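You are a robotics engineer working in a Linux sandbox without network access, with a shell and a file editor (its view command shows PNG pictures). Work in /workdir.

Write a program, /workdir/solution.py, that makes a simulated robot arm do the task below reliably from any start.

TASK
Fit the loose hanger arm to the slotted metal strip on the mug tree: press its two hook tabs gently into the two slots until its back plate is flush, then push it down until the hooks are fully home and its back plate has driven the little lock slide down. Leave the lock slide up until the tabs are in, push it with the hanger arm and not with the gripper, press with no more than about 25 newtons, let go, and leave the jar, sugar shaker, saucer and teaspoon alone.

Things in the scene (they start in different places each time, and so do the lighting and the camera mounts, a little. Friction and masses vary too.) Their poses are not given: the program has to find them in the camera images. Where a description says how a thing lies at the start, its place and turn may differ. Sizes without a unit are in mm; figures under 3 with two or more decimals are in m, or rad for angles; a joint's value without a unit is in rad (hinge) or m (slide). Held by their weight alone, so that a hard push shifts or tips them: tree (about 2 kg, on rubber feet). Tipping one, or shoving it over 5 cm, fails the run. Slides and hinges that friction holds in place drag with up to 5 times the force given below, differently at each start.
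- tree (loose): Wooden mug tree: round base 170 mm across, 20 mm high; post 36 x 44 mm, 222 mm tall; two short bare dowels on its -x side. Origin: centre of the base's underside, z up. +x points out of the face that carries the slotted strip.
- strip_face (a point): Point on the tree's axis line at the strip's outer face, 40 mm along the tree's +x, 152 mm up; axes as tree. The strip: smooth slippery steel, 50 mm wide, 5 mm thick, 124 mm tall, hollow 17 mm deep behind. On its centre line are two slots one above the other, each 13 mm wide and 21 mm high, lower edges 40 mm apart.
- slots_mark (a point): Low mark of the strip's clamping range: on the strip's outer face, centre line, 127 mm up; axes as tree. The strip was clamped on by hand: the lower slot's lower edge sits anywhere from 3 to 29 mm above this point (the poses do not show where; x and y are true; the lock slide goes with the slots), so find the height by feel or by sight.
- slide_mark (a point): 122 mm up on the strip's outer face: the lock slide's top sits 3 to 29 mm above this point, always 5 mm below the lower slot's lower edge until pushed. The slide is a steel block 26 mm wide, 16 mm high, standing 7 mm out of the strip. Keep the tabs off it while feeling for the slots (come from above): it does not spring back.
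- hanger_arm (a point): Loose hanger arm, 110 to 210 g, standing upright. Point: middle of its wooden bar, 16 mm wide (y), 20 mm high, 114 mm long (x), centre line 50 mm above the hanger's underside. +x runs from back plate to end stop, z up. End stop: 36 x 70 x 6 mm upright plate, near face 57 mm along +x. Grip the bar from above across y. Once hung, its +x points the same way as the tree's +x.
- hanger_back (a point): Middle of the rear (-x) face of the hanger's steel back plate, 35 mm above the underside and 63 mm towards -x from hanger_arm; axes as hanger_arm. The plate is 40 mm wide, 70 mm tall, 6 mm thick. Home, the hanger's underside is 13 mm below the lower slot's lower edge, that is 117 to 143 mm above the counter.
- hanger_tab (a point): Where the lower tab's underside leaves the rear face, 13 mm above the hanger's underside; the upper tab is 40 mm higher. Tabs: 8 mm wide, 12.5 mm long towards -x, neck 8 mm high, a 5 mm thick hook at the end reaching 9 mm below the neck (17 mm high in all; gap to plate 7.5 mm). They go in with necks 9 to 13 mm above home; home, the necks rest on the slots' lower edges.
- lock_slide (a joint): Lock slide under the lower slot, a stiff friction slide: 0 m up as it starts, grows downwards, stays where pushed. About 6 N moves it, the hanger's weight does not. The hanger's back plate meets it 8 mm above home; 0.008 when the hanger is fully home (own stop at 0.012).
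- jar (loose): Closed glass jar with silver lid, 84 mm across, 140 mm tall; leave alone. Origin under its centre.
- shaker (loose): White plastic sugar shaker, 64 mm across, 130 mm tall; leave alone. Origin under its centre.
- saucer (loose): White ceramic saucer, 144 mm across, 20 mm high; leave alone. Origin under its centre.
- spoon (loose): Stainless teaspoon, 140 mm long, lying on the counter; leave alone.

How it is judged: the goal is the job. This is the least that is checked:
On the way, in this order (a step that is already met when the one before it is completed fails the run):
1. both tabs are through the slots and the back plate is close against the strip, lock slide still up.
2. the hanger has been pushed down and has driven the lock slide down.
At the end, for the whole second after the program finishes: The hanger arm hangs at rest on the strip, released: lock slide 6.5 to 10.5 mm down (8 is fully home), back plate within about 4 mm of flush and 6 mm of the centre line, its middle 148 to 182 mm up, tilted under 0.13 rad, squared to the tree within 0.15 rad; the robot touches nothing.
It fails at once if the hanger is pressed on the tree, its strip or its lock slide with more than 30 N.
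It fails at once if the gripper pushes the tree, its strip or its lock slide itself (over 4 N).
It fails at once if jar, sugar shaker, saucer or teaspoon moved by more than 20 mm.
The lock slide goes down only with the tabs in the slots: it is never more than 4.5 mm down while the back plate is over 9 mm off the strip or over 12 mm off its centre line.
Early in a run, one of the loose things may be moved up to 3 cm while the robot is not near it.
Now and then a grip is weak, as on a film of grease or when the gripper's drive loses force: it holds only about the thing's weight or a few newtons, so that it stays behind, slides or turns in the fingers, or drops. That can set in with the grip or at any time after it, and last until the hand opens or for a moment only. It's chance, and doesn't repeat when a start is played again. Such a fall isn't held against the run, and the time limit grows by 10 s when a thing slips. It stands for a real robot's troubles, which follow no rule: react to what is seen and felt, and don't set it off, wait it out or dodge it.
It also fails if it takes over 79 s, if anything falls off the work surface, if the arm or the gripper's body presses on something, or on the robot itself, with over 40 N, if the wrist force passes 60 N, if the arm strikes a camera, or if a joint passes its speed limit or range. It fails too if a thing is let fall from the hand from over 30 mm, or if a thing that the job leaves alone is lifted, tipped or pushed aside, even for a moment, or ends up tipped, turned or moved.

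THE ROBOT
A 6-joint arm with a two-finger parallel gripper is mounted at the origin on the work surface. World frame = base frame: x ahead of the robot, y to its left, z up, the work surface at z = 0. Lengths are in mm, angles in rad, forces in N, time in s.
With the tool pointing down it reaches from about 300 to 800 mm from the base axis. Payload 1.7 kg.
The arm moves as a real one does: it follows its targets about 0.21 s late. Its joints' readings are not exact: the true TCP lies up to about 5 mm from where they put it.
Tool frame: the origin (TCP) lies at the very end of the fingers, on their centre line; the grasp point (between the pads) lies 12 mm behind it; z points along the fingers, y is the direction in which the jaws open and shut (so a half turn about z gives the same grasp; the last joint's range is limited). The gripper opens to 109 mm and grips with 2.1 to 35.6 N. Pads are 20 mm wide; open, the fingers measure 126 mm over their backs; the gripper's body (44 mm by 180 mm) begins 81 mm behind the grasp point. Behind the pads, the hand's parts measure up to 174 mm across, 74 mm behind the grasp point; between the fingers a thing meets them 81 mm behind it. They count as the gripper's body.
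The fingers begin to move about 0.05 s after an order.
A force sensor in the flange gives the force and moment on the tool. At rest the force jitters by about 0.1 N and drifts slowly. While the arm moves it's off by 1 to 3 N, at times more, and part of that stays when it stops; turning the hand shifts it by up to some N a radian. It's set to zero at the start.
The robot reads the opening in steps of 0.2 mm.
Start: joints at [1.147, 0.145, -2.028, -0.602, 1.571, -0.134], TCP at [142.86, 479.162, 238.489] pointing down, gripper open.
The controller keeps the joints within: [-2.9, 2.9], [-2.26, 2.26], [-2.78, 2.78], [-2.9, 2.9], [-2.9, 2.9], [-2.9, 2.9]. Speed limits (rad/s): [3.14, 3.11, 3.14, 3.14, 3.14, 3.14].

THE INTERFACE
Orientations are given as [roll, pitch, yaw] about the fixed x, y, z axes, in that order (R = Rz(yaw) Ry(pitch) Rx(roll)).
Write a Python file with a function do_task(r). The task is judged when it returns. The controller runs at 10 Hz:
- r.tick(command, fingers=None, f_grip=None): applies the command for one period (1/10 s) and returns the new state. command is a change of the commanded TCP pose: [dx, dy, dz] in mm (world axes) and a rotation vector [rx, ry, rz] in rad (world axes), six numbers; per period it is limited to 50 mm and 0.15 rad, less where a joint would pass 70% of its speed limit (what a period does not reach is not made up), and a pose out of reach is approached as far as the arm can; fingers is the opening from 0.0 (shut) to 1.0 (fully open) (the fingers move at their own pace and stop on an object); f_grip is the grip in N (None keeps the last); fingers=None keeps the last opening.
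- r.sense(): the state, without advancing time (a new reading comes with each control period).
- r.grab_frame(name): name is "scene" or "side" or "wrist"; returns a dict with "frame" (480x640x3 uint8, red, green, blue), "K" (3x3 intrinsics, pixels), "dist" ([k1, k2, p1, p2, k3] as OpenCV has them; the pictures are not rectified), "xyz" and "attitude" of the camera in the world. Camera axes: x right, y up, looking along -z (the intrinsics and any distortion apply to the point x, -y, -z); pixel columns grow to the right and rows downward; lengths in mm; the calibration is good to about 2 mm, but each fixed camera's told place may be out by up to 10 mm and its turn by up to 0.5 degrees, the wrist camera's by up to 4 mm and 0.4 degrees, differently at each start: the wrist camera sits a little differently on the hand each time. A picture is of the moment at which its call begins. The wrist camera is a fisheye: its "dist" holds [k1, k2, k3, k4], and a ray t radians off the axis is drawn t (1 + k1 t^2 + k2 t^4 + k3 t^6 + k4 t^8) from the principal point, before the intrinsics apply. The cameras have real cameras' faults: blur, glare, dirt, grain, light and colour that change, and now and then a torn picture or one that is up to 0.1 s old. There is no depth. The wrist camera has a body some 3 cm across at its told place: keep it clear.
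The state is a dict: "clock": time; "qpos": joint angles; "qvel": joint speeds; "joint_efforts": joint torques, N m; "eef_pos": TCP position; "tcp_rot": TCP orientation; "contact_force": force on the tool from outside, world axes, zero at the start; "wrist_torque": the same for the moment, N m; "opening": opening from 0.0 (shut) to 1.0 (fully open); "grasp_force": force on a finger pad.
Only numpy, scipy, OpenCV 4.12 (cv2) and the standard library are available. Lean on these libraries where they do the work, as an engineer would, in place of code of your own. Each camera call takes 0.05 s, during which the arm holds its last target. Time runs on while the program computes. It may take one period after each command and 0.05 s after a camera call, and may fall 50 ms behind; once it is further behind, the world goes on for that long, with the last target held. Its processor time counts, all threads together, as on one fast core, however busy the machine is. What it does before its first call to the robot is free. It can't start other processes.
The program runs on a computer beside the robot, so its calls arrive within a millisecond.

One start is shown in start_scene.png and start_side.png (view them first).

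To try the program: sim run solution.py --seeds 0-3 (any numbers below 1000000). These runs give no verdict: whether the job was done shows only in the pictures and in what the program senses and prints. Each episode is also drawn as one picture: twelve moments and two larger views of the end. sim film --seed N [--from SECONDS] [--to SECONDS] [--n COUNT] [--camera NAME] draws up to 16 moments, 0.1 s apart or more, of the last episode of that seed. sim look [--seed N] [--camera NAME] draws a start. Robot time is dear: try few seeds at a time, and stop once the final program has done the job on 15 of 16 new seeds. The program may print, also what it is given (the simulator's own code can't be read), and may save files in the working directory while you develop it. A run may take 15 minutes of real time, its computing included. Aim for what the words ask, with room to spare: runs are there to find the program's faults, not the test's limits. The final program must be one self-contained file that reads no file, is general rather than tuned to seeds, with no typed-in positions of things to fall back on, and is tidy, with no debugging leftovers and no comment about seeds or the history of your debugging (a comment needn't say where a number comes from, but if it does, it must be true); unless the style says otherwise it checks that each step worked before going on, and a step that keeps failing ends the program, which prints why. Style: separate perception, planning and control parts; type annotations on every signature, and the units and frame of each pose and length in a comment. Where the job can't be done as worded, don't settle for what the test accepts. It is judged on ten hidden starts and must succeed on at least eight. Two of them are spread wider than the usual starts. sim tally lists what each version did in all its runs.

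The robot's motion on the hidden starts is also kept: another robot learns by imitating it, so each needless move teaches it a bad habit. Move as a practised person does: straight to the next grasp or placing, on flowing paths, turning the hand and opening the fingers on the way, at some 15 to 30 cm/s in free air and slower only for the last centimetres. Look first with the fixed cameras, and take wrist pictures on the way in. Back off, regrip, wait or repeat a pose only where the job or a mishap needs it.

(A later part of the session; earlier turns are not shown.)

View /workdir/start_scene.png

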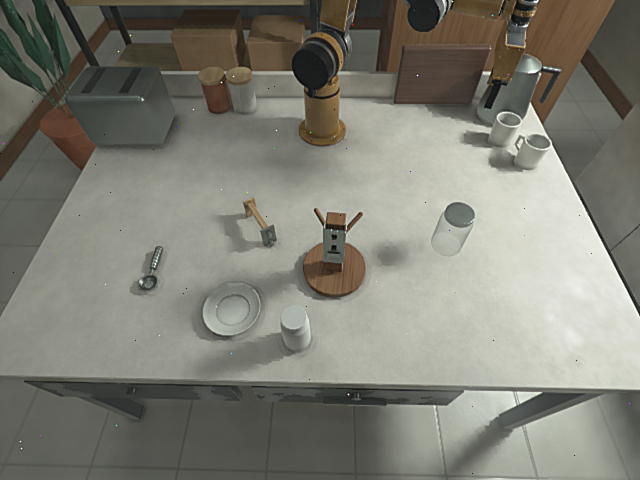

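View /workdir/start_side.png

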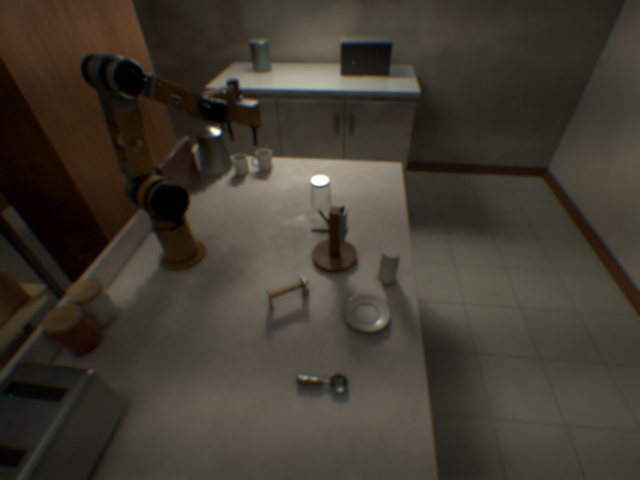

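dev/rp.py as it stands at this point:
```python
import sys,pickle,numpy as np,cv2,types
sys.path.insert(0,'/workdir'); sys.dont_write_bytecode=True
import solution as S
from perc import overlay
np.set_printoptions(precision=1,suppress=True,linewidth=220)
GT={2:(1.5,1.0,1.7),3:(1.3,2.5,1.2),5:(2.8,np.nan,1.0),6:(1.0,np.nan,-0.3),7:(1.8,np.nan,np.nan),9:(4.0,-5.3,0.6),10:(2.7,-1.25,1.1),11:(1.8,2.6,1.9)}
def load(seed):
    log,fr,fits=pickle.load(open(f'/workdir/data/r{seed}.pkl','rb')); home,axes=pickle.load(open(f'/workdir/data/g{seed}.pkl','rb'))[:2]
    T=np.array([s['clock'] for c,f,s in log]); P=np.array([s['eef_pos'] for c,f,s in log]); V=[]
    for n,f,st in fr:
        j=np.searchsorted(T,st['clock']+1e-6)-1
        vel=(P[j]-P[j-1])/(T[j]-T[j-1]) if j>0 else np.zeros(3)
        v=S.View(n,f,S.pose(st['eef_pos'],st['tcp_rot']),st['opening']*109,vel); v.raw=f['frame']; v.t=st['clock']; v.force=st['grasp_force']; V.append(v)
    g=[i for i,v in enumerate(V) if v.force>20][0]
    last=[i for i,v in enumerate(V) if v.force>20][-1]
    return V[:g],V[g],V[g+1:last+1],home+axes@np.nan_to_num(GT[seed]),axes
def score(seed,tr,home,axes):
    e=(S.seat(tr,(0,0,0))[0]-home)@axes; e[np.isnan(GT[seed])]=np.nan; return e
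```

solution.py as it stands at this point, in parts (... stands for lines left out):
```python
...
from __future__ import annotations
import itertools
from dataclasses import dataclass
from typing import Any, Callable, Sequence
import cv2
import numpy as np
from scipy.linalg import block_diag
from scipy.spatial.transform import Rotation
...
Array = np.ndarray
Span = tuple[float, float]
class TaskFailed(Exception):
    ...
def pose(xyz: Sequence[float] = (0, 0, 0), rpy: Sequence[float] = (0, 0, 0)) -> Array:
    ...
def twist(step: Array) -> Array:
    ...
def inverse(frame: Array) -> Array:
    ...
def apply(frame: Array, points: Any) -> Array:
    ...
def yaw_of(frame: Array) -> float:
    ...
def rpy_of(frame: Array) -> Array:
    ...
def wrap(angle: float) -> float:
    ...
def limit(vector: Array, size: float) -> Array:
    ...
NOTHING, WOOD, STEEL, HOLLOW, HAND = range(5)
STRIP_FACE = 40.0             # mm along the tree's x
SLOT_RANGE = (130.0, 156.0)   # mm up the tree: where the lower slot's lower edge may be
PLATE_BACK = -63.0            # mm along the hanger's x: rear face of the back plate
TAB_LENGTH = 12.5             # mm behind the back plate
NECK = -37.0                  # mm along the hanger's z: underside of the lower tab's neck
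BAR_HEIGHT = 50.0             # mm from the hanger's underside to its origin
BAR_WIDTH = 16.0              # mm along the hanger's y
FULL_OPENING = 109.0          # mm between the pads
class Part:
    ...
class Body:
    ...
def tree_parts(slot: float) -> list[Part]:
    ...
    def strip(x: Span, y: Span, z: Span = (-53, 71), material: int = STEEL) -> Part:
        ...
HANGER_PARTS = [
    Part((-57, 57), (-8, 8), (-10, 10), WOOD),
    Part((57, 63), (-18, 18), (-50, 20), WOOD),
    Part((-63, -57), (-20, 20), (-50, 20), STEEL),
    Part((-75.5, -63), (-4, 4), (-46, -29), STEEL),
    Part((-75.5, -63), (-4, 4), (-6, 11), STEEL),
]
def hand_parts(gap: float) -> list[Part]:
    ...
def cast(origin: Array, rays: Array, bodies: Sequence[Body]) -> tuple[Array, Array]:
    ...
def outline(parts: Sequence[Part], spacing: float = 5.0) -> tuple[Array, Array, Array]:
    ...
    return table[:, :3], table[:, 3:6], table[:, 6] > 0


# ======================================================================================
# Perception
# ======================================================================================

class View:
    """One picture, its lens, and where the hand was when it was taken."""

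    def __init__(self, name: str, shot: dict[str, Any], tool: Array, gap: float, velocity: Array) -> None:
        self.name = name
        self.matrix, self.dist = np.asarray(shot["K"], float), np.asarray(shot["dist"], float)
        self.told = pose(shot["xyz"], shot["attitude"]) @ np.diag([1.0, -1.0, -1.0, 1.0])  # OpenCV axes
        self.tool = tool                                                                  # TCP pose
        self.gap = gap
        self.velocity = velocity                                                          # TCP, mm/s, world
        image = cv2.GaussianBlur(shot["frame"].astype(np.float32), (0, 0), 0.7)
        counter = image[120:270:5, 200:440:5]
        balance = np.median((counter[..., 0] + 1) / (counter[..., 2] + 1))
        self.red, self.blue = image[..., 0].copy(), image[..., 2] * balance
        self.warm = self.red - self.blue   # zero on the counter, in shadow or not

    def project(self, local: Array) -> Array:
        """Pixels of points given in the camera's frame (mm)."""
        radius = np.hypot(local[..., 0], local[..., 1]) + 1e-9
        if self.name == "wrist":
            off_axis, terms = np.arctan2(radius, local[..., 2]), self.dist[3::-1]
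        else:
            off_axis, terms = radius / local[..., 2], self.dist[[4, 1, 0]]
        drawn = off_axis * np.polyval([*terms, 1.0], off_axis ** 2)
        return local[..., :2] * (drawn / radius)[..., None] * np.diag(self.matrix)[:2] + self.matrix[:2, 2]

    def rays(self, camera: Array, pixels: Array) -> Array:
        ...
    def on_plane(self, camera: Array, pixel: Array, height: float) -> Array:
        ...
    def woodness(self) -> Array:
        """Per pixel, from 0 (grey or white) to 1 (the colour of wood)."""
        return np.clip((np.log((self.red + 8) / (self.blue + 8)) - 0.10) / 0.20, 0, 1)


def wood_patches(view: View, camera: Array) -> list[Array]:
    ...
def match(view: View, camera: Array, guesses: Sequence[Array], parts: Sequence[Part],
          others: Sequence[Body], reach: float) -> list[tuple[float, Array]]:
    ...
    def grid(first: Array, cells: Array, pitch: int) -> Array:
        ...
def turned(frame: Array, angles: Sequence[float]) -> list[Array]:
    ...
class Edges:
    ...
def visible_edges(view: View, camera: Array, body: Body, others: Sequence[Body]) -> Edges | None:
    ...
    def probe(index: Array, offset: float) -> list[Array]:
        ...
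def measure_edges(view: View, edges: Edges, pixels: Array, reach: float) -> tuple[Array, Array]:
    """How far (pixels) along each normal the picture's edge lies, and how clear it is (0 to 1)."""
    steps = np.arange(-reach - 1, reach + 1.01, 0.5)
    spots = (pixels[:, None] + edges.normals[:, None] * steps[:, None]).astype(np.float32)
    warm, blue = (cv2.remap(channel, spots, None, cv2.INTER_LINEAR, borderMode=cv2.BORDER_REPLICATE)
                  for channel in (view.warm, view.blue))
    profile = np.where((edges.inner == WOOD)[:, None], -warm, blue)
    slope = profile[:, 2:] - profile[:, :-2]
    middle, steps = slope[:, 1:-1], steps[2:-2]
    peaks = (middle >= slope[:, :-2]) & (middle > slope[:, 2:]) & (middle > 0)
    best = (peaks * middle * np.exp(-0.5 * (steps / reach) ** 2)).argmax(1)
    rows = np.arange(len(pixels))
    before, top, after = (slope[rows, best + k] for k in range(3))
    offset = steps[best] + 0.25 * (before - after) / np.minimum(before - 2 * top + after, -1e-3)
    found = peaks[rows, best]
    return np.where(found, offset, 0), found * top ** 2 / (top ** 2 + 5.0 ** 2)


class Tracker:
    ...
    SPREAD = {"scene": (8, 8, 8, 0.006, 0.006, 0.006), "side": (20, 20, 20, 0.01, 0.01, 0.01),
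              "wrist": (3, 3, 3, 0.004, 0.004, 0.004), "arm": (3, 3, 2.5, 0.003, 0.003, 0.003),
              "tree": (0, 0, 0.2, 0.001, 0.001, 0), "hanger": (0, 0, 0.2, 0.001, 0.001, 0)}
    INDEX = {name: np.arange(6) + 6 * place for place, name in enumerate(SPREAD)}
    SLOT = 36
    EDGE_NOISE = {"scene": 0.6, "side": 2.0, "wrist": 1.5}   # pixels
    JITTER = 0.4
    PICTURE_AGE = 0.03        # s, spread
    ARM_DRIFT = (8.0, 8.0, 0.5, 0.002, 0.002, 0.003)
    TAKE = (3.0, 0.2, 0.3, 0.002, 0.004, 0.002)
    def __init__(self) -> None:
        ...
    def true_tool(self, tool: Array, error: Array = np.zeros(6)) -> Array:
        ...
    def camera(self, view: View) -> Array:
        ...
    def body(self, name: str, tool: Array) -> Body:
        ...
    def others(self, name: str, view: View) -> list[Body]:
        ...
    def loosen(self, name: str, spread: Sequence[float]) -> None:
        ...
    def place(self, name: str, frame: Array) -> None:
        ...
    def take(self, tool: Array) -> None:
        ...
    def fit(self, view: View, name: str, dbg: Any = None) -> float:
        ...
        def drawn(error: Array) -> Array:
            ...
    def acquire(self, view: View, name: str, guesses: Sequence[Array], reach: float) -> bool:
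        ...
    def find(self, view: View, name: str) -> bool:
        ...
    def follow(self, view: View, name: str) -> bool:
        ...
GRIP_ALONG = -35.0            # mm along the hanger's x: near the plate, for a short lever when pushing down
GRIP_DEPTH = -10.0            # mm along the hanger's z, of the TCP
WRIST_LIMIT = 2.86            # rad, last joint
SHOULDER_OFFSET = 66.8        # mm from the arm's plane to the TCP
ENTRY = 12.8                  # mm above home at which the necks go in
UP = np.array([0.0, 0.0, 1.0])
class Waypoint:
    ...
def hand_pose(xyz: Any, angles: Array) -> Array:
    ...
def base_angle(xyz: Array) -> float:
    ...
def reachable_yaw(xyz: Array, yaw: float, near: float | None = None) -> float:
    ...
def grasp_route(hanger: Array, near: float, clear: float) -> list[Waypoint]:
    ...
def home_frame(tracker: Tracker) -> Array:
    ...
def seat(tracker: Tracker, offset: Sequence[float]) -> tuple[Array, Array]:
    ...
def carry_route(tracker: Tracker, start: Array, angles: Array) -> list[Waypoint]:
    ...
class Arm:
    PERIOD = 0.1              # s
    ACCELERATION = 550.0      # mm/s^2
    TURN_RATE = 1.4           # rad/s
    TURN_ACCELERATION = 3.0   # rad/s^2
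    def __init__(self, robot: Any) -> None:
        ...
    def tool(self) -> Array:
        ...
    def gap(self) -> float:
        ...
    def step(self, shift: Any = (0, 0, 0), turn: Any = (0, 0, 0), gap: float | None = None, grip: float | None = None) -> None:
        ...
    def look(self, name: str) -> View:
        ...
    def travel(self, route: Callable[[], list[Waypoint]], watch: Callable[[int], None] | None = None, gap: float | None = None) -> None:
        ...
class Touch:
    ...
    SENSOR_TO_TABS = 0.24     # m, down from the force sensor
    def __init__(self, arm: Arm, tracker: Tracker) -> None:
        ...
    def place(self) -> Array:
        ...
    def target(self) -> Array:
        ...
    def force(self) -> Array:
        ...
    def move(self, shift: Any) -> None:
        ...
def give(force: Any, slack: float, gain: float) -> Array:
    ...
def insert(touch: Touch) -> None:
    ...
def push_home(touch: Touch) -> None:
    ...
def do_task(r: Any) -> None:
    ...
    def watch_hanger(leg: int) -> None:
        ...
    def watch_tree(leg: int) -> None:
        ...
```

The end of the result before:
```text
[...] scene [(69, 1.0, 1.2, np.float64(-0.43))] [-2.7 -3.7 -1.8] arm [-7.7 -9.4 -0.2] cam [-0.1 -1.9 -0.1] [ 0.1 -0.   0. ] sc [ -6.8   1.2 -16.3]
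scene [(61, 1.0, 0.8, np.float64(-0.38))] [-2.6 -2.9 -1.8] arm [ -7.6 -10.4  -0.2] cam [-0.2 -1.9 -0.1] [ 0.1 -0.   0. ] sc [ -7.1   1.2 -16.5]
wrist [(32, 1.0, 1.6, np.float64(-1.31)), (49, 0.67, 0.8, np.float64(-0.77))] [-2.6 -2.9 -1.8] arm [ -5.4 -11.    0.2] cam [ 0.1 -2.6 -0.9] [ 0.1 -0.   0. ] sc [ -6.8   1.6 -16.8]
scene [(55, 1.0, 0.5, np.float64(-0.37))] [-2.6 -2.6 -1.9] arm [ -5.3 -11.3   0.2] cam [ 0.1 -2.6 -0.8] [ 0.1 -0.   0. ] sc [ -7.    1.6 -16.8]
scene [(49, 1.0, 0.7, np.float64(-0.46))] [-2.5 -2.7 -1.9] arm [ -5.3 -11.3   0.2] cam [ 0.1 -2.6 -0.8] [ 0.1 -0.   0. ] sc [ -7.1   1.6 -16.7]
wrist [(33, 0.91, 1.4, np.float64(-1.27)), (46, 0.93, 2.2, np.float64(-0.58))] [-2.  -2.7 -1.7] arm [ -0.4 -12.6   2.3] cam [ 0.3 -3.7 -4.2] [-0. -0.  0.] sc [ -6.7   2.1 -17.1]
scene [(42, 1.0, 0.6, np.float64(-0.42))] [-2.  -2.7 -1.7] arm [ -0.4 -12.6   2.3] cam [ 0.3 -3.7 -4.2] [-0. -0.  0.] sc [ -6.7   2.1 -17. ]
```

```bash
cd /workdir/dev; cat > t11.py <<'E'
from rp import *
import copy,itertools
D={s:load(s) for s in GT}
P={}
def pre_(seed):
    pre,g,post,home,axes=D[seed]; tr=S.Tracker()
    tr.find(pre[0],'tree'); tr.find(pre[0],'hanger'); tr.loosen('hanger',(20,20,0,0,0,.1))
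    for v in pre[1:]:
        if v.name=='wrist': tr.follow(v,'hanger')
        elif v.name=='scene': tr.follow(v,'tree'); tr.fit(v,'hanger')
    tr.take(g.tool); return tr
def run(seed,wrist,scene,verbose=False,ims=None):
    pre,g,post,home,axes=D[seed]; tr=pre_(seed)
    if wrist: tr.fit(g,'hanger')
    tr.loosen('arm',tr.ARM_DRIFT)
    # rough start from the truth so that only the fine estimate is tested
    e=np.nan_to_num(score(seed,tr,home,axes)); tr.frames['arm'][:3,3]+=axes@(e*(1,1,0))
    for v in post:
        if (v.name=='wrist' and wrist) or (v.name=='scene' and scene):
            a={};b={}
            if v.name!='scene': tr.fit(v,'tree',a)
            tr.fit(v,'hanger',b)
            if verbose: print(v.name,[(len(d['res']),round(d['share'],2),round(d['surprise'],1)) for d in (a,b) if d],score(seed,tr,home,axes),'arm',tr.frames['arm'][:3,3],np.degrees(S.rpy_of(tr.frames['arm'])),'cam',tr.frames['wrist'][:3,3],np.degrees(S.rpy_of(tr.frames['wrist'])),'sc',tr.frames['scene'][:3,3],np.degrees(S.rpy_of(tr.frames['scene'])),'yaw',round(np.degrees(S.yaw_of(tr.frames['tree'])),1))
            if ims is not None and (a or b): ims.append(overlay(v,[a,b],150,400))
    return score(seed,tr,home,axes)
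def table(cfgs=((0,1),(1,0),(1,1))):
  for cfg in cfgs:
    print(cfg,*[f'{s}:{run(s,*cfg)}' for s in GT])
if __name__=='__main__':
  table()
  S.Tracker.SPREAD['arm']=(3,3,2.5,.008,.008,.012); table()
  S.Tracker.SPREAD['tree']=(0,0,.2,.01,.01,0); table()
  ims=[]
  for s in (3,10,11): run(s,1,1,verbose=True); print()
  for s in (3,10,11): l=[]; run(s,1,1,ims=l); ims+=l[:4]
  cv2.imwrite('/tmp/z.png',np.vstack([np.hstack(ims[i:i+4]) for i in range(0,12,4)]))
E
python3 t11.py
```

View /tmp/z.png

```text
(0, 1) 2:[-2.1 -0.2 -1.3] 3:[-1.4 -1.3 -0.5] 5:[-2.3  nan  0.3] 6:[-2.   nan -0.5] 7:[-1.7  nan  nan] 9:[ 0.3 -2.5  0.5] 10:[-2.   1.5 -0.2] 11:[-2.  -1.7 -1.7]
(1, 0) 2:[-1.  -1.7 -1.1] 3:[-3.5  0.7 -0.3] 5:[-1.4  nan  0.3] 6:[-3.   nan -0.6] 7:[-5.7  nan  nan] 9:[ 0.6 -2.1  0.3] 10:[-1.4  1.9 -0.1] 11:[-16.   -3.1  -1.7]
(1, 1) 2:[-2.2 -0.4 -1.3] 3:[-1.6 -1.1 -0.6] 5:[-2.2  nan  0.2] 6:[-2.2  nan -0.6] 7:[-2.3  nan  nan] 9:[ 0.3 -2.5  0.4] 10:[-2.   1.5 -0.2] 11:[-2.  -1.7 -1.7]
(0, 1) 2:[-2.1 -0.1 -1.4] 3:[-1.3 -0.9 -0.5] 5:[-2.4  nan  0.3] 6:[-2.   nan -0.4] 7:[-1.6  nan  nan] 9:[ 0.4 -2.5  0.3] 10:[-1.7  1.1 -0.3] 11:[-2.1 -1.5 -1.7]
(1, 0) 2:[-1.4 -1.7 -1.1] 3:[-3.5  0.9 -0.3] 5:[-0.9  nan  0.3] 6:[-2.7  nan -0.6] 7:[-5.3  nan  nan] 9:[ 0.5 -2.1  0.3] 10:[-1.2  2.  -0.1] 11:[-16.9  -2.8  -1.7]
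(1, 1) 2:[-2.3 -0.3 -1.5] 3:[-1.7 -0.7 -0.7] 5:[-2.2  nan  0.2] 6:[-2.1  nan -0.6] 7:[-2.3  nan  nan] 9:[ 0.5 -2.4  0.2] 10:[-1.7  1.2 -0.3] 11:[-2.6 -1.8 -2. ]
(0, 1) 2:[-1.7 -0.  -1.4] 3:[-0.9 -0.8 -0.3] 5:[-2.3  nan  0.3] 6:[-1.6  nan -0.6] 7:[-1.6  nan  nan] 9:[ 1.  -2.4  0.2] 10:[-1.6  1.5 -0.4] 11:[-1.9 -1.6 -1.6]
(1, 0) 2:[-1.7 -3.1 -1.2] 3:[-4.7  1.  -0.1] 5:[-1.3  nan  0.4] 6:[-3.4  nan -0.7] 7:[-5.5  nan  nan] 9:[-0.9 -2.6  0.2] 10:[-2.2  0.7 -0.3] 11:[-16.4  -2.8  -1.7]
(1, 1) 2:[-2.1 -0.3 -1.5] 3:[-1.3 -0.7 -0.5] 5:[-2.2  nan  0.3] 6:[-1.9  nan -0.7] 7:[-2.3  nan  nan] 9:[ 0.5 -2.4  0. ] 10:[-1.9  1.4 -0.5] 11:[-2.  -1.6 -1.7]
scene [(50, 1.0, 0.8)] [-1.9 -2.2 -0.1] arm [-2.4 -0.6  0.1] [-0.   0.   0.1] cam [-0.1 -0.8 -0.3] [0.  0.1 0. ] sc [  1.5  -3.9 -15.7] [0.1 0.  0.1] yaw 4.4
scene [(52, 1.0, 0.8)] [-0.9 -2.5 -0.2] arm [-3.1 -0.3  0.2] [0.  0.2 0.2] cam [-0.1 -0.7 -0.4] [0.  0.1 0. ] sc [  1.6  -4.8 -15.4] [0.  0.  0.1] yaw 4.4
wrist [(24, 0.79, 1.1), (53, 0.87, 0.8)] [-1.3 -1.8 -0.3] arm [-3.3 -0.6  0.2] [-0.1  0.1  0.3] cam [ 0.1 -0.9 -0.5] [0.1 0.1 0. ] sc [  1.4  -4.4 -15.3] [0.  0.1 0.1] yaw 4.3
scene [(52, 1.0, 0.7)] [-1.2 -1.5 -0.3] arm [-3.6 -0.8  0.2] [-0.   0.2  0.4] cam [ 0.1 -1.  -0.4] [0.1 0.1 0. ] sc [  1.5  -4.9 -15.2] [0.  0.1 0.1] yaw 4.3
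scene [(48, 1.0, 1.2)] [-1.2 -0.6 -0.3] arm [-4.9 -1.1  0.3] [0.  0.2 0.4] cam [ 0.2 -2.  -0.7] [0.1 0.1 0.1] sc [  1.8  -5.4 -14.9] [0.  0.1 0. ] yaw 4.4
wrist [(31, 0.9, 0.9), (49, 0.9, 0.7)] [-1.3 -0.7 -0.4] arm [-4.8 -1.1  0.3] [0.  0.2 0.4] cam [ 0.3 -1.9 -0.8] [0.1 0.1 0.1] sc [  1.9  -4.9 -14.9] [0.  0.1 0. ] yaw 4.4
scene [(42, 1.0, 0.7)] [-1.2 -0.6 -0.4] arm [-5.  -1.1  0.3] [0.  0.2 0.4] cam [ 0.3 -2.1 -0.8] [0.1 0.1 0.1] sc [  1.9  -5.1 -14.8] [ 0.   0.1 -0. ] yaw 4.4
wrist [(34, 1.0, 1.0), (36, 0.86, 0.6)] [-1.3 -0.6 -0.5] arm [-4.9 -1.   0.5] [0.  0.1 0.4] cam [ 0.4 -2.  -1. ] [0.1 0.1 0.1] sc [  2.   -4.8 -14.8] [ 0.   0.1 -0. ] yaw 4.4
scene [(34, 1.0, 0.3)] [-1.3 -0.7 -0.5] arm [-4.8 -0.9  0.5] [0.  0.2 0.4] cam [ 0.4 -2.  -0.9] [0.1 0.1 0.1] sc [  2.1  -4.7 -14.7] [ 0.1  0.1 -0. ] yaw 4.4

scene [(66, 1.0, 0.8)] [-2.3  2.4 -0.2] arm [-1.1 -1.4  0.4] [-0.1  0.1 -0.4] cam [ 2.   0.1 -0.6] [-0.   0.1 -0. ] sc [ -2.8  -1.5 -11.9] [ 0.2 -0.  -0.2] yaw -18.8
scene [(65, 1.0, 0.7)] [-2.3  2.5 -0.3] arm [-1.2 -1.5  0.4] [-0.   0.1 -0.5] cam [ 2.   0.1 -0.7] [-0.   0.1 -0. ] sc [ -2.3  -1.7 -12. ] [ 0.2 -0.1 -0.2] yaw -18.8
wrist [(24, 1.0, 0.8), (41, 0.9, 0.8)] [-2.4  1.6 -0.3] arm [-0.5 -1.   0.7] [-0.   0.1 -0.5] cam [ 2.   0.3 -1. ] [-0.   0.1 -0. ] sc [ -2.2  -1.5 -11.9] [ 0.3 -0.1 -0.2] yaw -18.8
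scene [(55, 1.0, 0.5)] [-2.1  1.7 -0.4] arm [-0.6 -1.   0.7] [ 0.   0.1 -0.6] cam [ 2.   0.3 -0.9] [-0.   0.1 -0. ] sc [ -1.9  -1.7 -11.8] [ 0.2 -0.1 -0.2] yaw -18.8
scene [(40, 1.0, 0.4)] [-2.   1.6 -0.4] arm [-0.6 -0.9  0.7] [ 0.1  0.2 -0.6] cam [ 1.9  0.3 -0.9] [-0.   0.1 -0. ] sc [ -1.7  -1.8 -11.7] [ 0.2 -0.1 -0.2] yaw -18.8
wrist [(30, 0.9, 0.8), (37, 0.89, 0.7)] [-2.1  1.7 -0.5] arm [-0.6 -1.2  0.8] [ 0.1  0.2 -0.6] cam [ 1.9  0.3 -1. ] [-0.   0.1 -0.1] sc [ -1.9  -1.8 -11.7] [ 0.2 -0.1 -0.2] yaw -18.8
scene [(32, 1.0, 0.3)] [-2.1  1.7 -0.5] arm [-0.6 -1.1  0.8] [ 0.1  0.2 -0.6] cam [ 1.9  0.4 -1. ] [-0.   0.1 -0.1] sc [ -1.8  -1.9 -11.6] [ 0.2 -0.1 -0.2] yaw -18.8
scene [(28, 1.0, 0.6)] [-1.9  1.6 -0.5] arm [-0.6 -1.   0.8] [ 0.1  0.2 -0.6] cam [ 1.9  0.4 -1. ] [ 0.   0.1 -0.1] sc [ -1.8  -2.1 -11.6] [ 0.2 -0.1 -0.2] yaw -18.8
wrist [(33, 0.88, 0.7), (34, 0.91, 0.6)] [-1.9  1.5 -0.5] arm [-0.5 -1.   0.9] [ 0.1  0.2 -0.6] cam [ 1.8  0.4 -1.1] [-0.   0.1 -0.1] sc [ -1.8  -2.1 -11.6] [ 0.2 -0.1 -0.2] yaw -18.8
scene [(26, 1.0, 0.5)] [-1.9  1.4 -0.5] arm [-0.5 -1.   0.9] [ 0.1  0.2 -0.6] cam [ 1.8  0.5 -1.1] [-0.   0.1 -0.1] sc [ -1.6  -2.1 -11.6] [ 0.2 -0.1 -0.2] yaw -18.8

scene [(67, 1.0, 0.8)] [-2.8 -2.8 -1.6] arm [-21.2  -4.6   0.3] [0.1 0.1 0.2] cam [-0.9 -0.4 -0.6] [ 0. -0.  0.] sc [ -1.5  -6.9 -12.3] [0.1 0.  0. ] yaw -24.9
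scene [(68, 0.97, 0.9)] [-2.3 -1.4 -1.6] arm [-21.3  -5.5   0.4] [0.1 0.  0.4] cam [-0.9 -0.3 -0.6] [ 0. -0.  0.] sc [ -1.1  -6.8 -12.4] [0.1 0.  0.1] yaw -25.0
wrist [(25, 0.52, 1.8), (53, 0.57, 1.4)] [-2.3 -1.4 -1.6] arm [-21.4  -5.4   0.6] [0.1 0.  0.4] cam [-0.4 -0.2 -1. ] [ 0. -0.  0.] sc [ -1.1  -6.7 -12.4] [0.1 0.  0.1] yaw -25.0
scene [(72, 0.99, 0.8)] [-2.  -1.3 -1.6] arm [-21.4  -5.4   0.6] [0.2 0.1 0.4] cam [-0.4 -0.1 -1. ] [ 0. -0.  0.] sc [ -1.1  -7.  -12.4] [0.1 0.1 0.2] yaw -25.0
scene [(61, 1.0, 0.6)] [-2.  -1.4 -1.7] arm [-21.4  -5.3   0.7] [0.2 0.2 0.5] cam [-0.4 -0.2 -1. ] [ 0. -0.  0.] sc [ -1.   -7.1 -12.4] [0.1 0.  0.1] yaw -25.0
wrist [(32, 0.75, 2.5), (49, 0.61, 1.0)] [-2.4 -1.6 -1.8] arm [-17.6  -7.4   0.7] [ 0.2 -0.1  0.5] cam [-0.2 -1.2 -1.3] [ 0.1 -0.1  0. ] sc [ -0.7  -7.2 -11.6] [0.2 0.  0. ] yaw -24.9
scene [(55, 1.0, 0.4)] [-2.4 -1.5 -1.8] arm [-17.5  -7.4   0.7] [ 0.2 -0.1  0.6] cam [-0.1 -1.2 -1.3] [ 0.1 -0.1  0.1] sc [ -0.8  -7.2 -11.6] [0.1 0.  0.1] yaw -24.9
scene [(49, 1.0, 0.6)] [-2.3 -1.6 -1.8] arm [-17.5  -7.4   0.7] [ 0.2 -0.1  0.6] cam [-0.1 -1.2 -1.3] [ 0.1 -0.1  0.1] sc [ -0.8  -7.3 -11.5] [0.1 0.  0.1] yaw -24.9
wrist [(34, 0.85, 1.6), (44, 0.93, 2.4)] [-2.  -1.6 -1.8] arm [-12.5  -8.9   2.5] [0.3 0.  0.6] cam [ 0.2 -1.8 -4.1] [-0.  -0.1  0.1] sc [  0.6  -8.6 -10.8] [0.1 0.  0. ] yaw -24.9
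scene [(42, 1.0, 0.6)] [-2.  -1.6 -1.7] arm [-12.5  -8.9   2.5] [0.3 0.  0.6] cam [ 0.2 -1.8 -4.1] [-0.  -0.1  0.1] sc [  0.6  -8.6 -10.8] [0.1 0.  0. ] yaw -24.9
```

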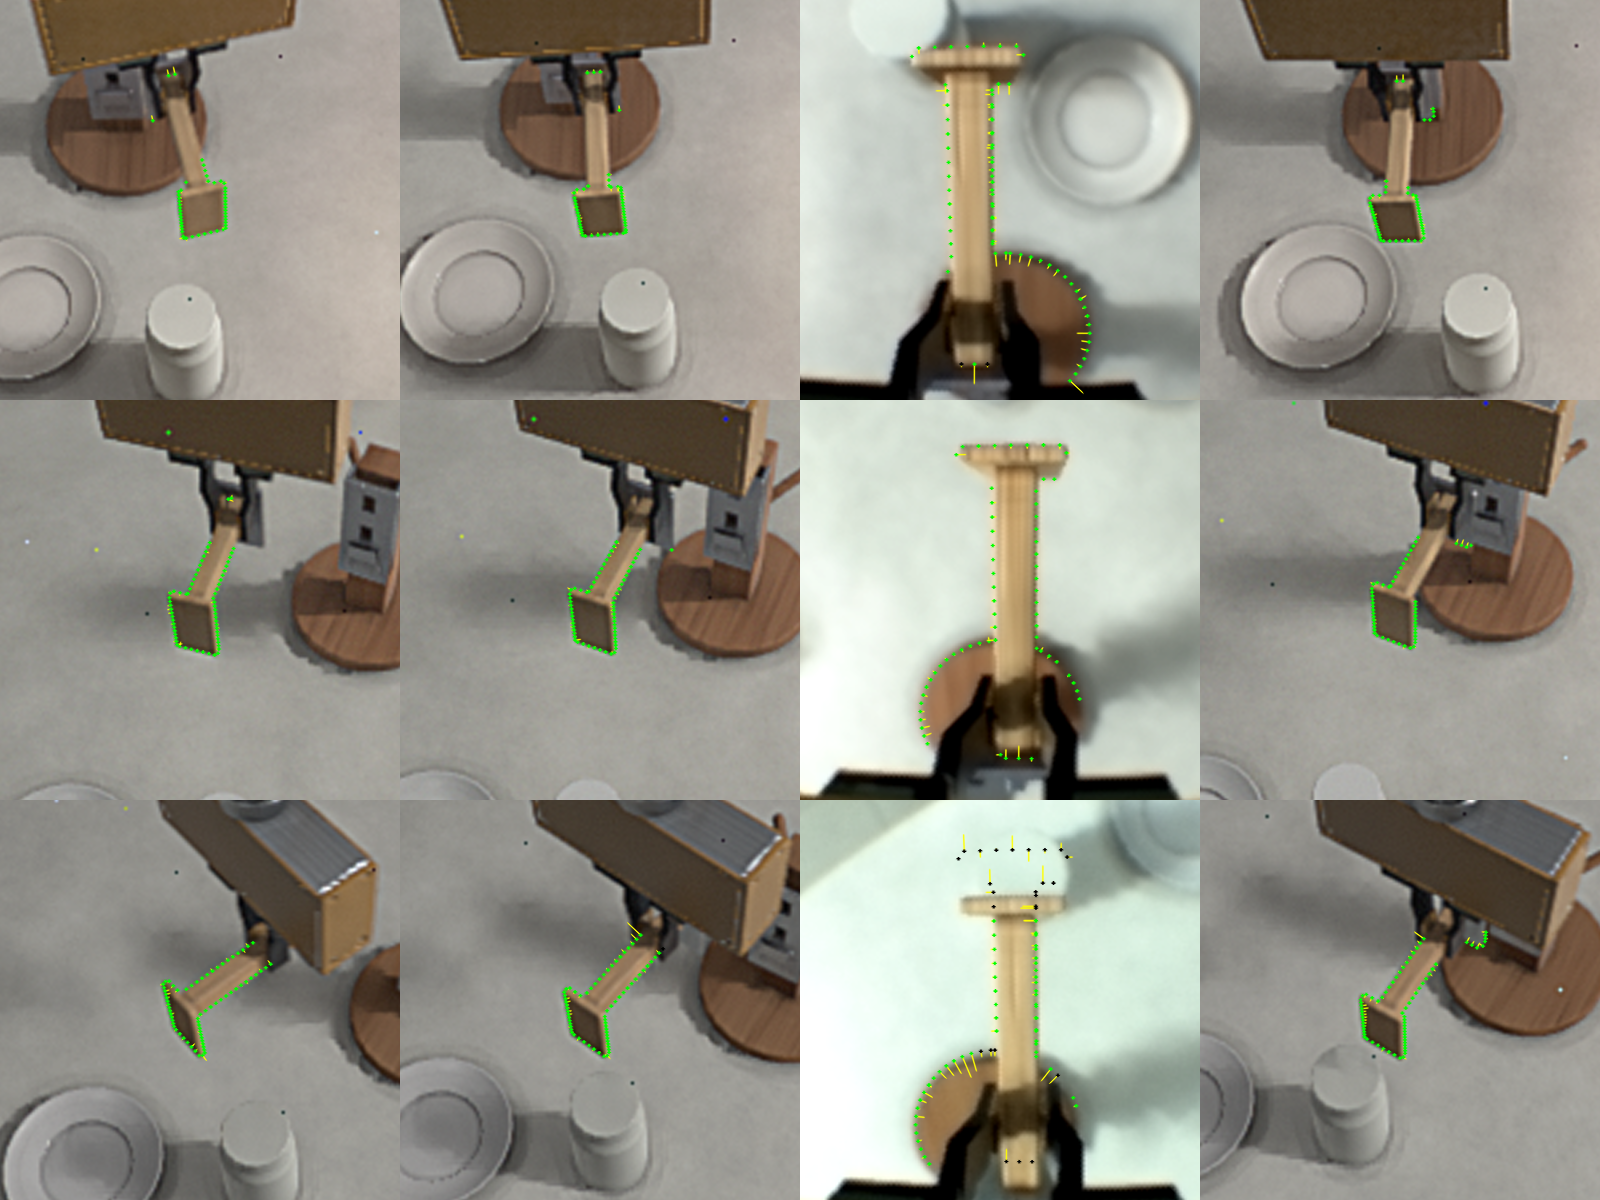

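```bash
cd /workdir/dev; cat > t12.py <<'E'
from rp import *
import collections
S.Tracker.SPREAD['scene']=(.01,.01,.01,1e-5,1e-5,1e-5)
acc=collections.defaultdict(list); sw=[]
for s in range(16):
    d=pickle.load(open(f'../data/s{s}.pkl','rb')); st=d['state']; tool=S.pose(st['eef_pos'],st['tcp_rot'])
    v=S.View('scene',d['frames'][0][1],tool,109,np.zeros(3)); tr=S.Tracker(); tr.find(v,'tree'); tr.find(v,'hanger')
    row=[]
    for name in ('tree','hanger'):
        tr.loosen(name,(5,5,0,0,0,.05)); a={}; h=tr.slot; tr.fit(v,name,a); row.append(a['x'][-1])
        loc=collections.defaultdict(list)
        for p,r,i,sf,n,w in zip(a['points'],a['res'],a['inner'],a['strip'],a['normals'],a['weight']):
            if w<.3: continue
            r=r+a['x'][-1]*(i==1)
            z=round(p[2]-h*sf,1)
            if name=='hanger': k='H bar side' if abs(p[0])<56.9 else 'H plate end' if p[0]<0 else f'H stop z={z if z in (-50,20) else "side"} x={p[0] if p[0] in (57,63) else 60}'
            elif sf: k=f'strip z={z} x={p[0]:.0f}' if z in (0,21,40,61,71,-53) and p[0] in(35,40) else f'strip |y|={abs(p[1])} x={p[0]}' if abs(p[1]) in (6.5,25) and p[0] in (18,35,40) else 'other'
            elif z in(2,20): k=f'base z={z} '+('side' if abs(n[0])>.8 else 'diag' if abs(n[0])>.5 else 'end')
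            else: k=f'post z={z} '+('side' if abs(n[0])>.7 else 'end') if z==222 else 'post'
            loc[k,int(i)].append(r)
        for k in loc: acc[k].append(np.median(loc[k]))
    sw.append(row)
print(np.mean(sw,0).round(2),np.std(sw,0).round(2))
for k in sorted(acc): print(k,len(acc[k]),f'{np.mean(acc[k]):.2f} {np.std(acc[k]):.2f}')
E
python3 t12.py
```

```text
[-0.6 -0.4] [0.2 0.1]
('H bar side', 1) 16 -0.43 0.11
('H plate end', 1) 16 -0.22 0.31
('H stop z=-50.0 x=57.0', 1) 9 -0.48 0.30
('H stop z=-50.0 x=60', 1) 16 -0.62 0.34
('H stop z=-50.0 x=63.0', 1) 8 -0.35 0.11
('H stop z=20.0 x=57.0', 1) 8 -0.44 0.17
('H stop z=20.0 x=60', 1) 16 -0.37 0.22
('H stop z=20.0 x=63.0', 1) 9 -0.32 0.12
('H stop z=side x=57.0', 1) 16 -0.45 0.14
('H stop z=side x=63.0', 1) 16 -0.43 0.10
('base z=2.0 diag', 1) 16 -0.88 0.24
('base z=2.0 end', 1) 16 -0.84 0.25
('base z=2.0 side', 1) 16 -0.84 0.26
('base z=20.0 diag', 1) 16 -0.93 0.25
('base z=20.0 end', 1) 16 -0.94 0.25
('base z=20.0 side', 1) 16 -0.80 0.25
('other', 1) 16 -0.25 0.34
('other', 2) 16 -0.34 0.82
('post', 1) 16 -0.67 0.27
('post z=222.0 end', 1) 16 -0.83 0.26
('post z=222.0 side', 1) 16 -0.87 0.24
('strip z=-53.0 x=40', 1) 16 -0.41 0.14
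('strip z=21.0 x=40', 3) 15 -0.36 0.29
('strip z=61.0 x=40', 3) 15 -0.10 0.37
('strip |y|=25.0 x=18.0', 1) 16 -0.20 0.29
('strip |y|=25.0 x=18.0', 2) 5 -0.10 0.29
('strip |y|=25.0 x=35.0', 1) 6 -0.18 0.16
('strip |y|=25.0 x=35.0', 2) 1 0.20 0.00
('strip |y|=25.0 x=40.0', 1) 16 0.02 0.21
('strip |y|=25.0 x=40.0', 2) 16 -0.21 0.16
('strip |y|=6.5 x=40.0', 3) 15 -0.05 0.15
```

```bash
cd /workdir; python3 - <<'E'
s=open('solution.py').read()
a=s.index('        image = cv2.GaussianBlur(shot'); b=s.index('    def project(')
s=s[:a]+'''        # Blur mixes light, not pixel values, so edges lie in their true place only in linear light.
        light = cv2.GaussianBlur(cv2.LUT(shot["frame"], TO_LINEAR), (0, 0), 0.7)
        counter = light[120:270:5, 200:440:5] + 1e-3
        red, blue = (light[..., channel] / np.median(counter[..., channel]) for channel in (0, 2))
        balance = np.median(red[120:270:5, 200:440:5] / (blue[120:270:5, 200:440:5] + 1e-3))
        self.red, self.blue = red, blue * balance   # 1 on the counter
        self.warm = self.red - self.blue   # zero on the counter, in shadow or not

'''+s[b:]
s=s.replace("class View:","import os\nTO_LINEAR = ((np.arange(256) / 255) ** float(os.environ.get('GAM',2.2))).astype(np.float32)\n\n\nclass View:")
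s=s.replace("(np.log((self.red + 8) / (self.blue + 8)) - 0.10) / 0.20","(np.log((self.red + 0.01) / (self.blue + 0.01)) - 0.22) / 0.44")
s=s.replace("top ** 2 + 5.0 ** 2","top ** 2 + 0.025 ** 2").replace("after, -1e-3)","after, -1e-6)")
open('solution.py','w').write(s)
E
cd dev; for g in 1.8 2.2 2.8; do echo GAM $g; GAM=$g python3 t12.py | grep -E "^\[|bar side|plate|base|post|strip|side x=63"|tr '\n' ';' ; echo; done
```

```text
GAM 1.8
[-0.5 -0.4] [0.2 0.1];('H bar side', 1) 16 -0.47 0.19;('H plate end', 1) 16 -0.24 0.33;('H stop z=side x=63.0', 1) 16 -0.41 0.14;('base z=2.0 diag', 1) 16 -0.91 0.34;('base z=2.0 end', 1) 16 -0.82 0.28;('base z=2.0 side', 1) 16 -0.85 0.28;('base z=20.0 diag', 1) 16 -0.86 0.26;('base z=20.0 end', 1) 16 -0.88 0.27;('base z=20.0 side', 1) 16 -0.74 0.28;('post', 1) 16 -0.59 0.24;('post z=222.0 end', 1) 16 -0.72 0.25;('post z=222.0 side', 1) 16 -0.79 0.19;('strip z=-53.0 x=40', 1) 16 -0.39 0.17;('strip z=21.0 x=40', 3) 15 -0.28 0.29;('strip z=61.0 x=40', 3) 15 0.01 0.39;('strip |y|=25.0 x=18.0', 1) 16 -0.11 0.31;('strip |y|=25.0 x=18.0', 2) 5 -0.08 0.28;('strip |y|=25.0 x=35.0', 1) 6 -0.09 0.22;('strip |y|=25.0 x=35.0', 2) 1 0.21 0.00;('strip |y|=25.0 x=40.0', 1) 16 0.06 0.22;('strip |y|=25.0 x=40.0', 2) 16 -0.14 0.15;('strip |y|=6.5 x=40.0', 3) 15 0.03 0.15;
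GAM 2.2
[-0.5 -0.4] [0.2 0.1];('H bar side', 1) 16 -0.48 0.20;('H plate end', 1) 16 -0.27 0.34;('H stop z=side x=63.0', 1) 16 -0.41 0.16;('base z=2.0 diag', 1) 16 -0.94 0.27;('base z=2.0 end', 1) 16 -0.81 0.33;('base z=2.0 side', 1) 16 -0.84 0.29;('base z=20.0 diag', 1) 16 -0.82 0.27;('base z=20.0 end', 1) 16 -0.82 0.26;('base z=20.0 side', 1) 16 -0.70 0.31;('post', 1) 16 -0.55 0.23;('post z=222.0 end', 1) 16 -0.66 0.24;('post z=222.0 side', 1) 16 -0.77 0.19;('strip z=-53.0 x=40', 1) 16 -0.34 0.20;('strip z=21.0 x=40', 3) 15 -0.24 0.29;('strip z=61.0 x=40', 3) 15 0.04 0.45;('strip |y|=25.0 x=18.0', 1) 16 -0.10 0.33;('strip |y|=25.0 x=18.0', 2) 5 -0.08 0.27;('strip |y|=25.0 x=35.0', 1) 6 -0.05 0.22;('strip |y|=25.0 x=35.0', 2) 1 0.32 0.00;('strip |y|=25.0 x=40.0', 1) 16 0.06 0.22;('strip |y|=25.0 x=40.0', 2) 16 -0.12 0.15;('strip |y|=6.5 x=40.0', 3) 15 0.05 0.17;
GAM 2.8
[-0.5 -0.5] [0.2 0.1];('H bar side', 1) 16 -0.60 0.41;('H plate end', 1) 16 -0.27 0.38;('H stop z=side x=63.0', 1) 16 -0.41 0.19;('base z=2.0 diag', 1) 16 -1.07 0.46;('base z=2.0 end', 1) 16 -0.87 0.55;('base z=2.0 side', 1) 16 -0.87 0.37;('base z=20.0 diag', 1) 16 -0.77 0.27;('base z=20.0 end', 1) 16 -0.73 0.24;('base z=20.0 side', 1) 16 -0.66 0.33;('post', 1) 16 -0.49 0.22;('post z=222.0 end', 1) 16 -0.58 0.27;('post z=222.0 side', 1) 16 -0.70 0.23;('strip z=-53.0 x=40', 1) 16 -0.27 0.19;('strip z=21.0 x=40', 3) 15 -0.22 0.29;('strip z=61.0 x=40', 3) 15 0.14 0.48;('strip |y|=25.0 x=18.0', 1) 16 -0.07 0.33;('strip |y|=25.0 x=18.0', 2) 5 -0.04 0.32;('strip |y|=25.0 x=35.0', 1) 6 -0.07 0.17;('strip |y|=25.0 x=35.0', 2) 1 0.33 0.00;('strip |y|=25.0 x=40.0', 1) 16 0.09 0.18;('strip |y|=25.0 x=40.0', 2) 16 -0.10 0.13;('strip |y|=6.5 x=40.0', 3) 15 0.09 0.20;
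```

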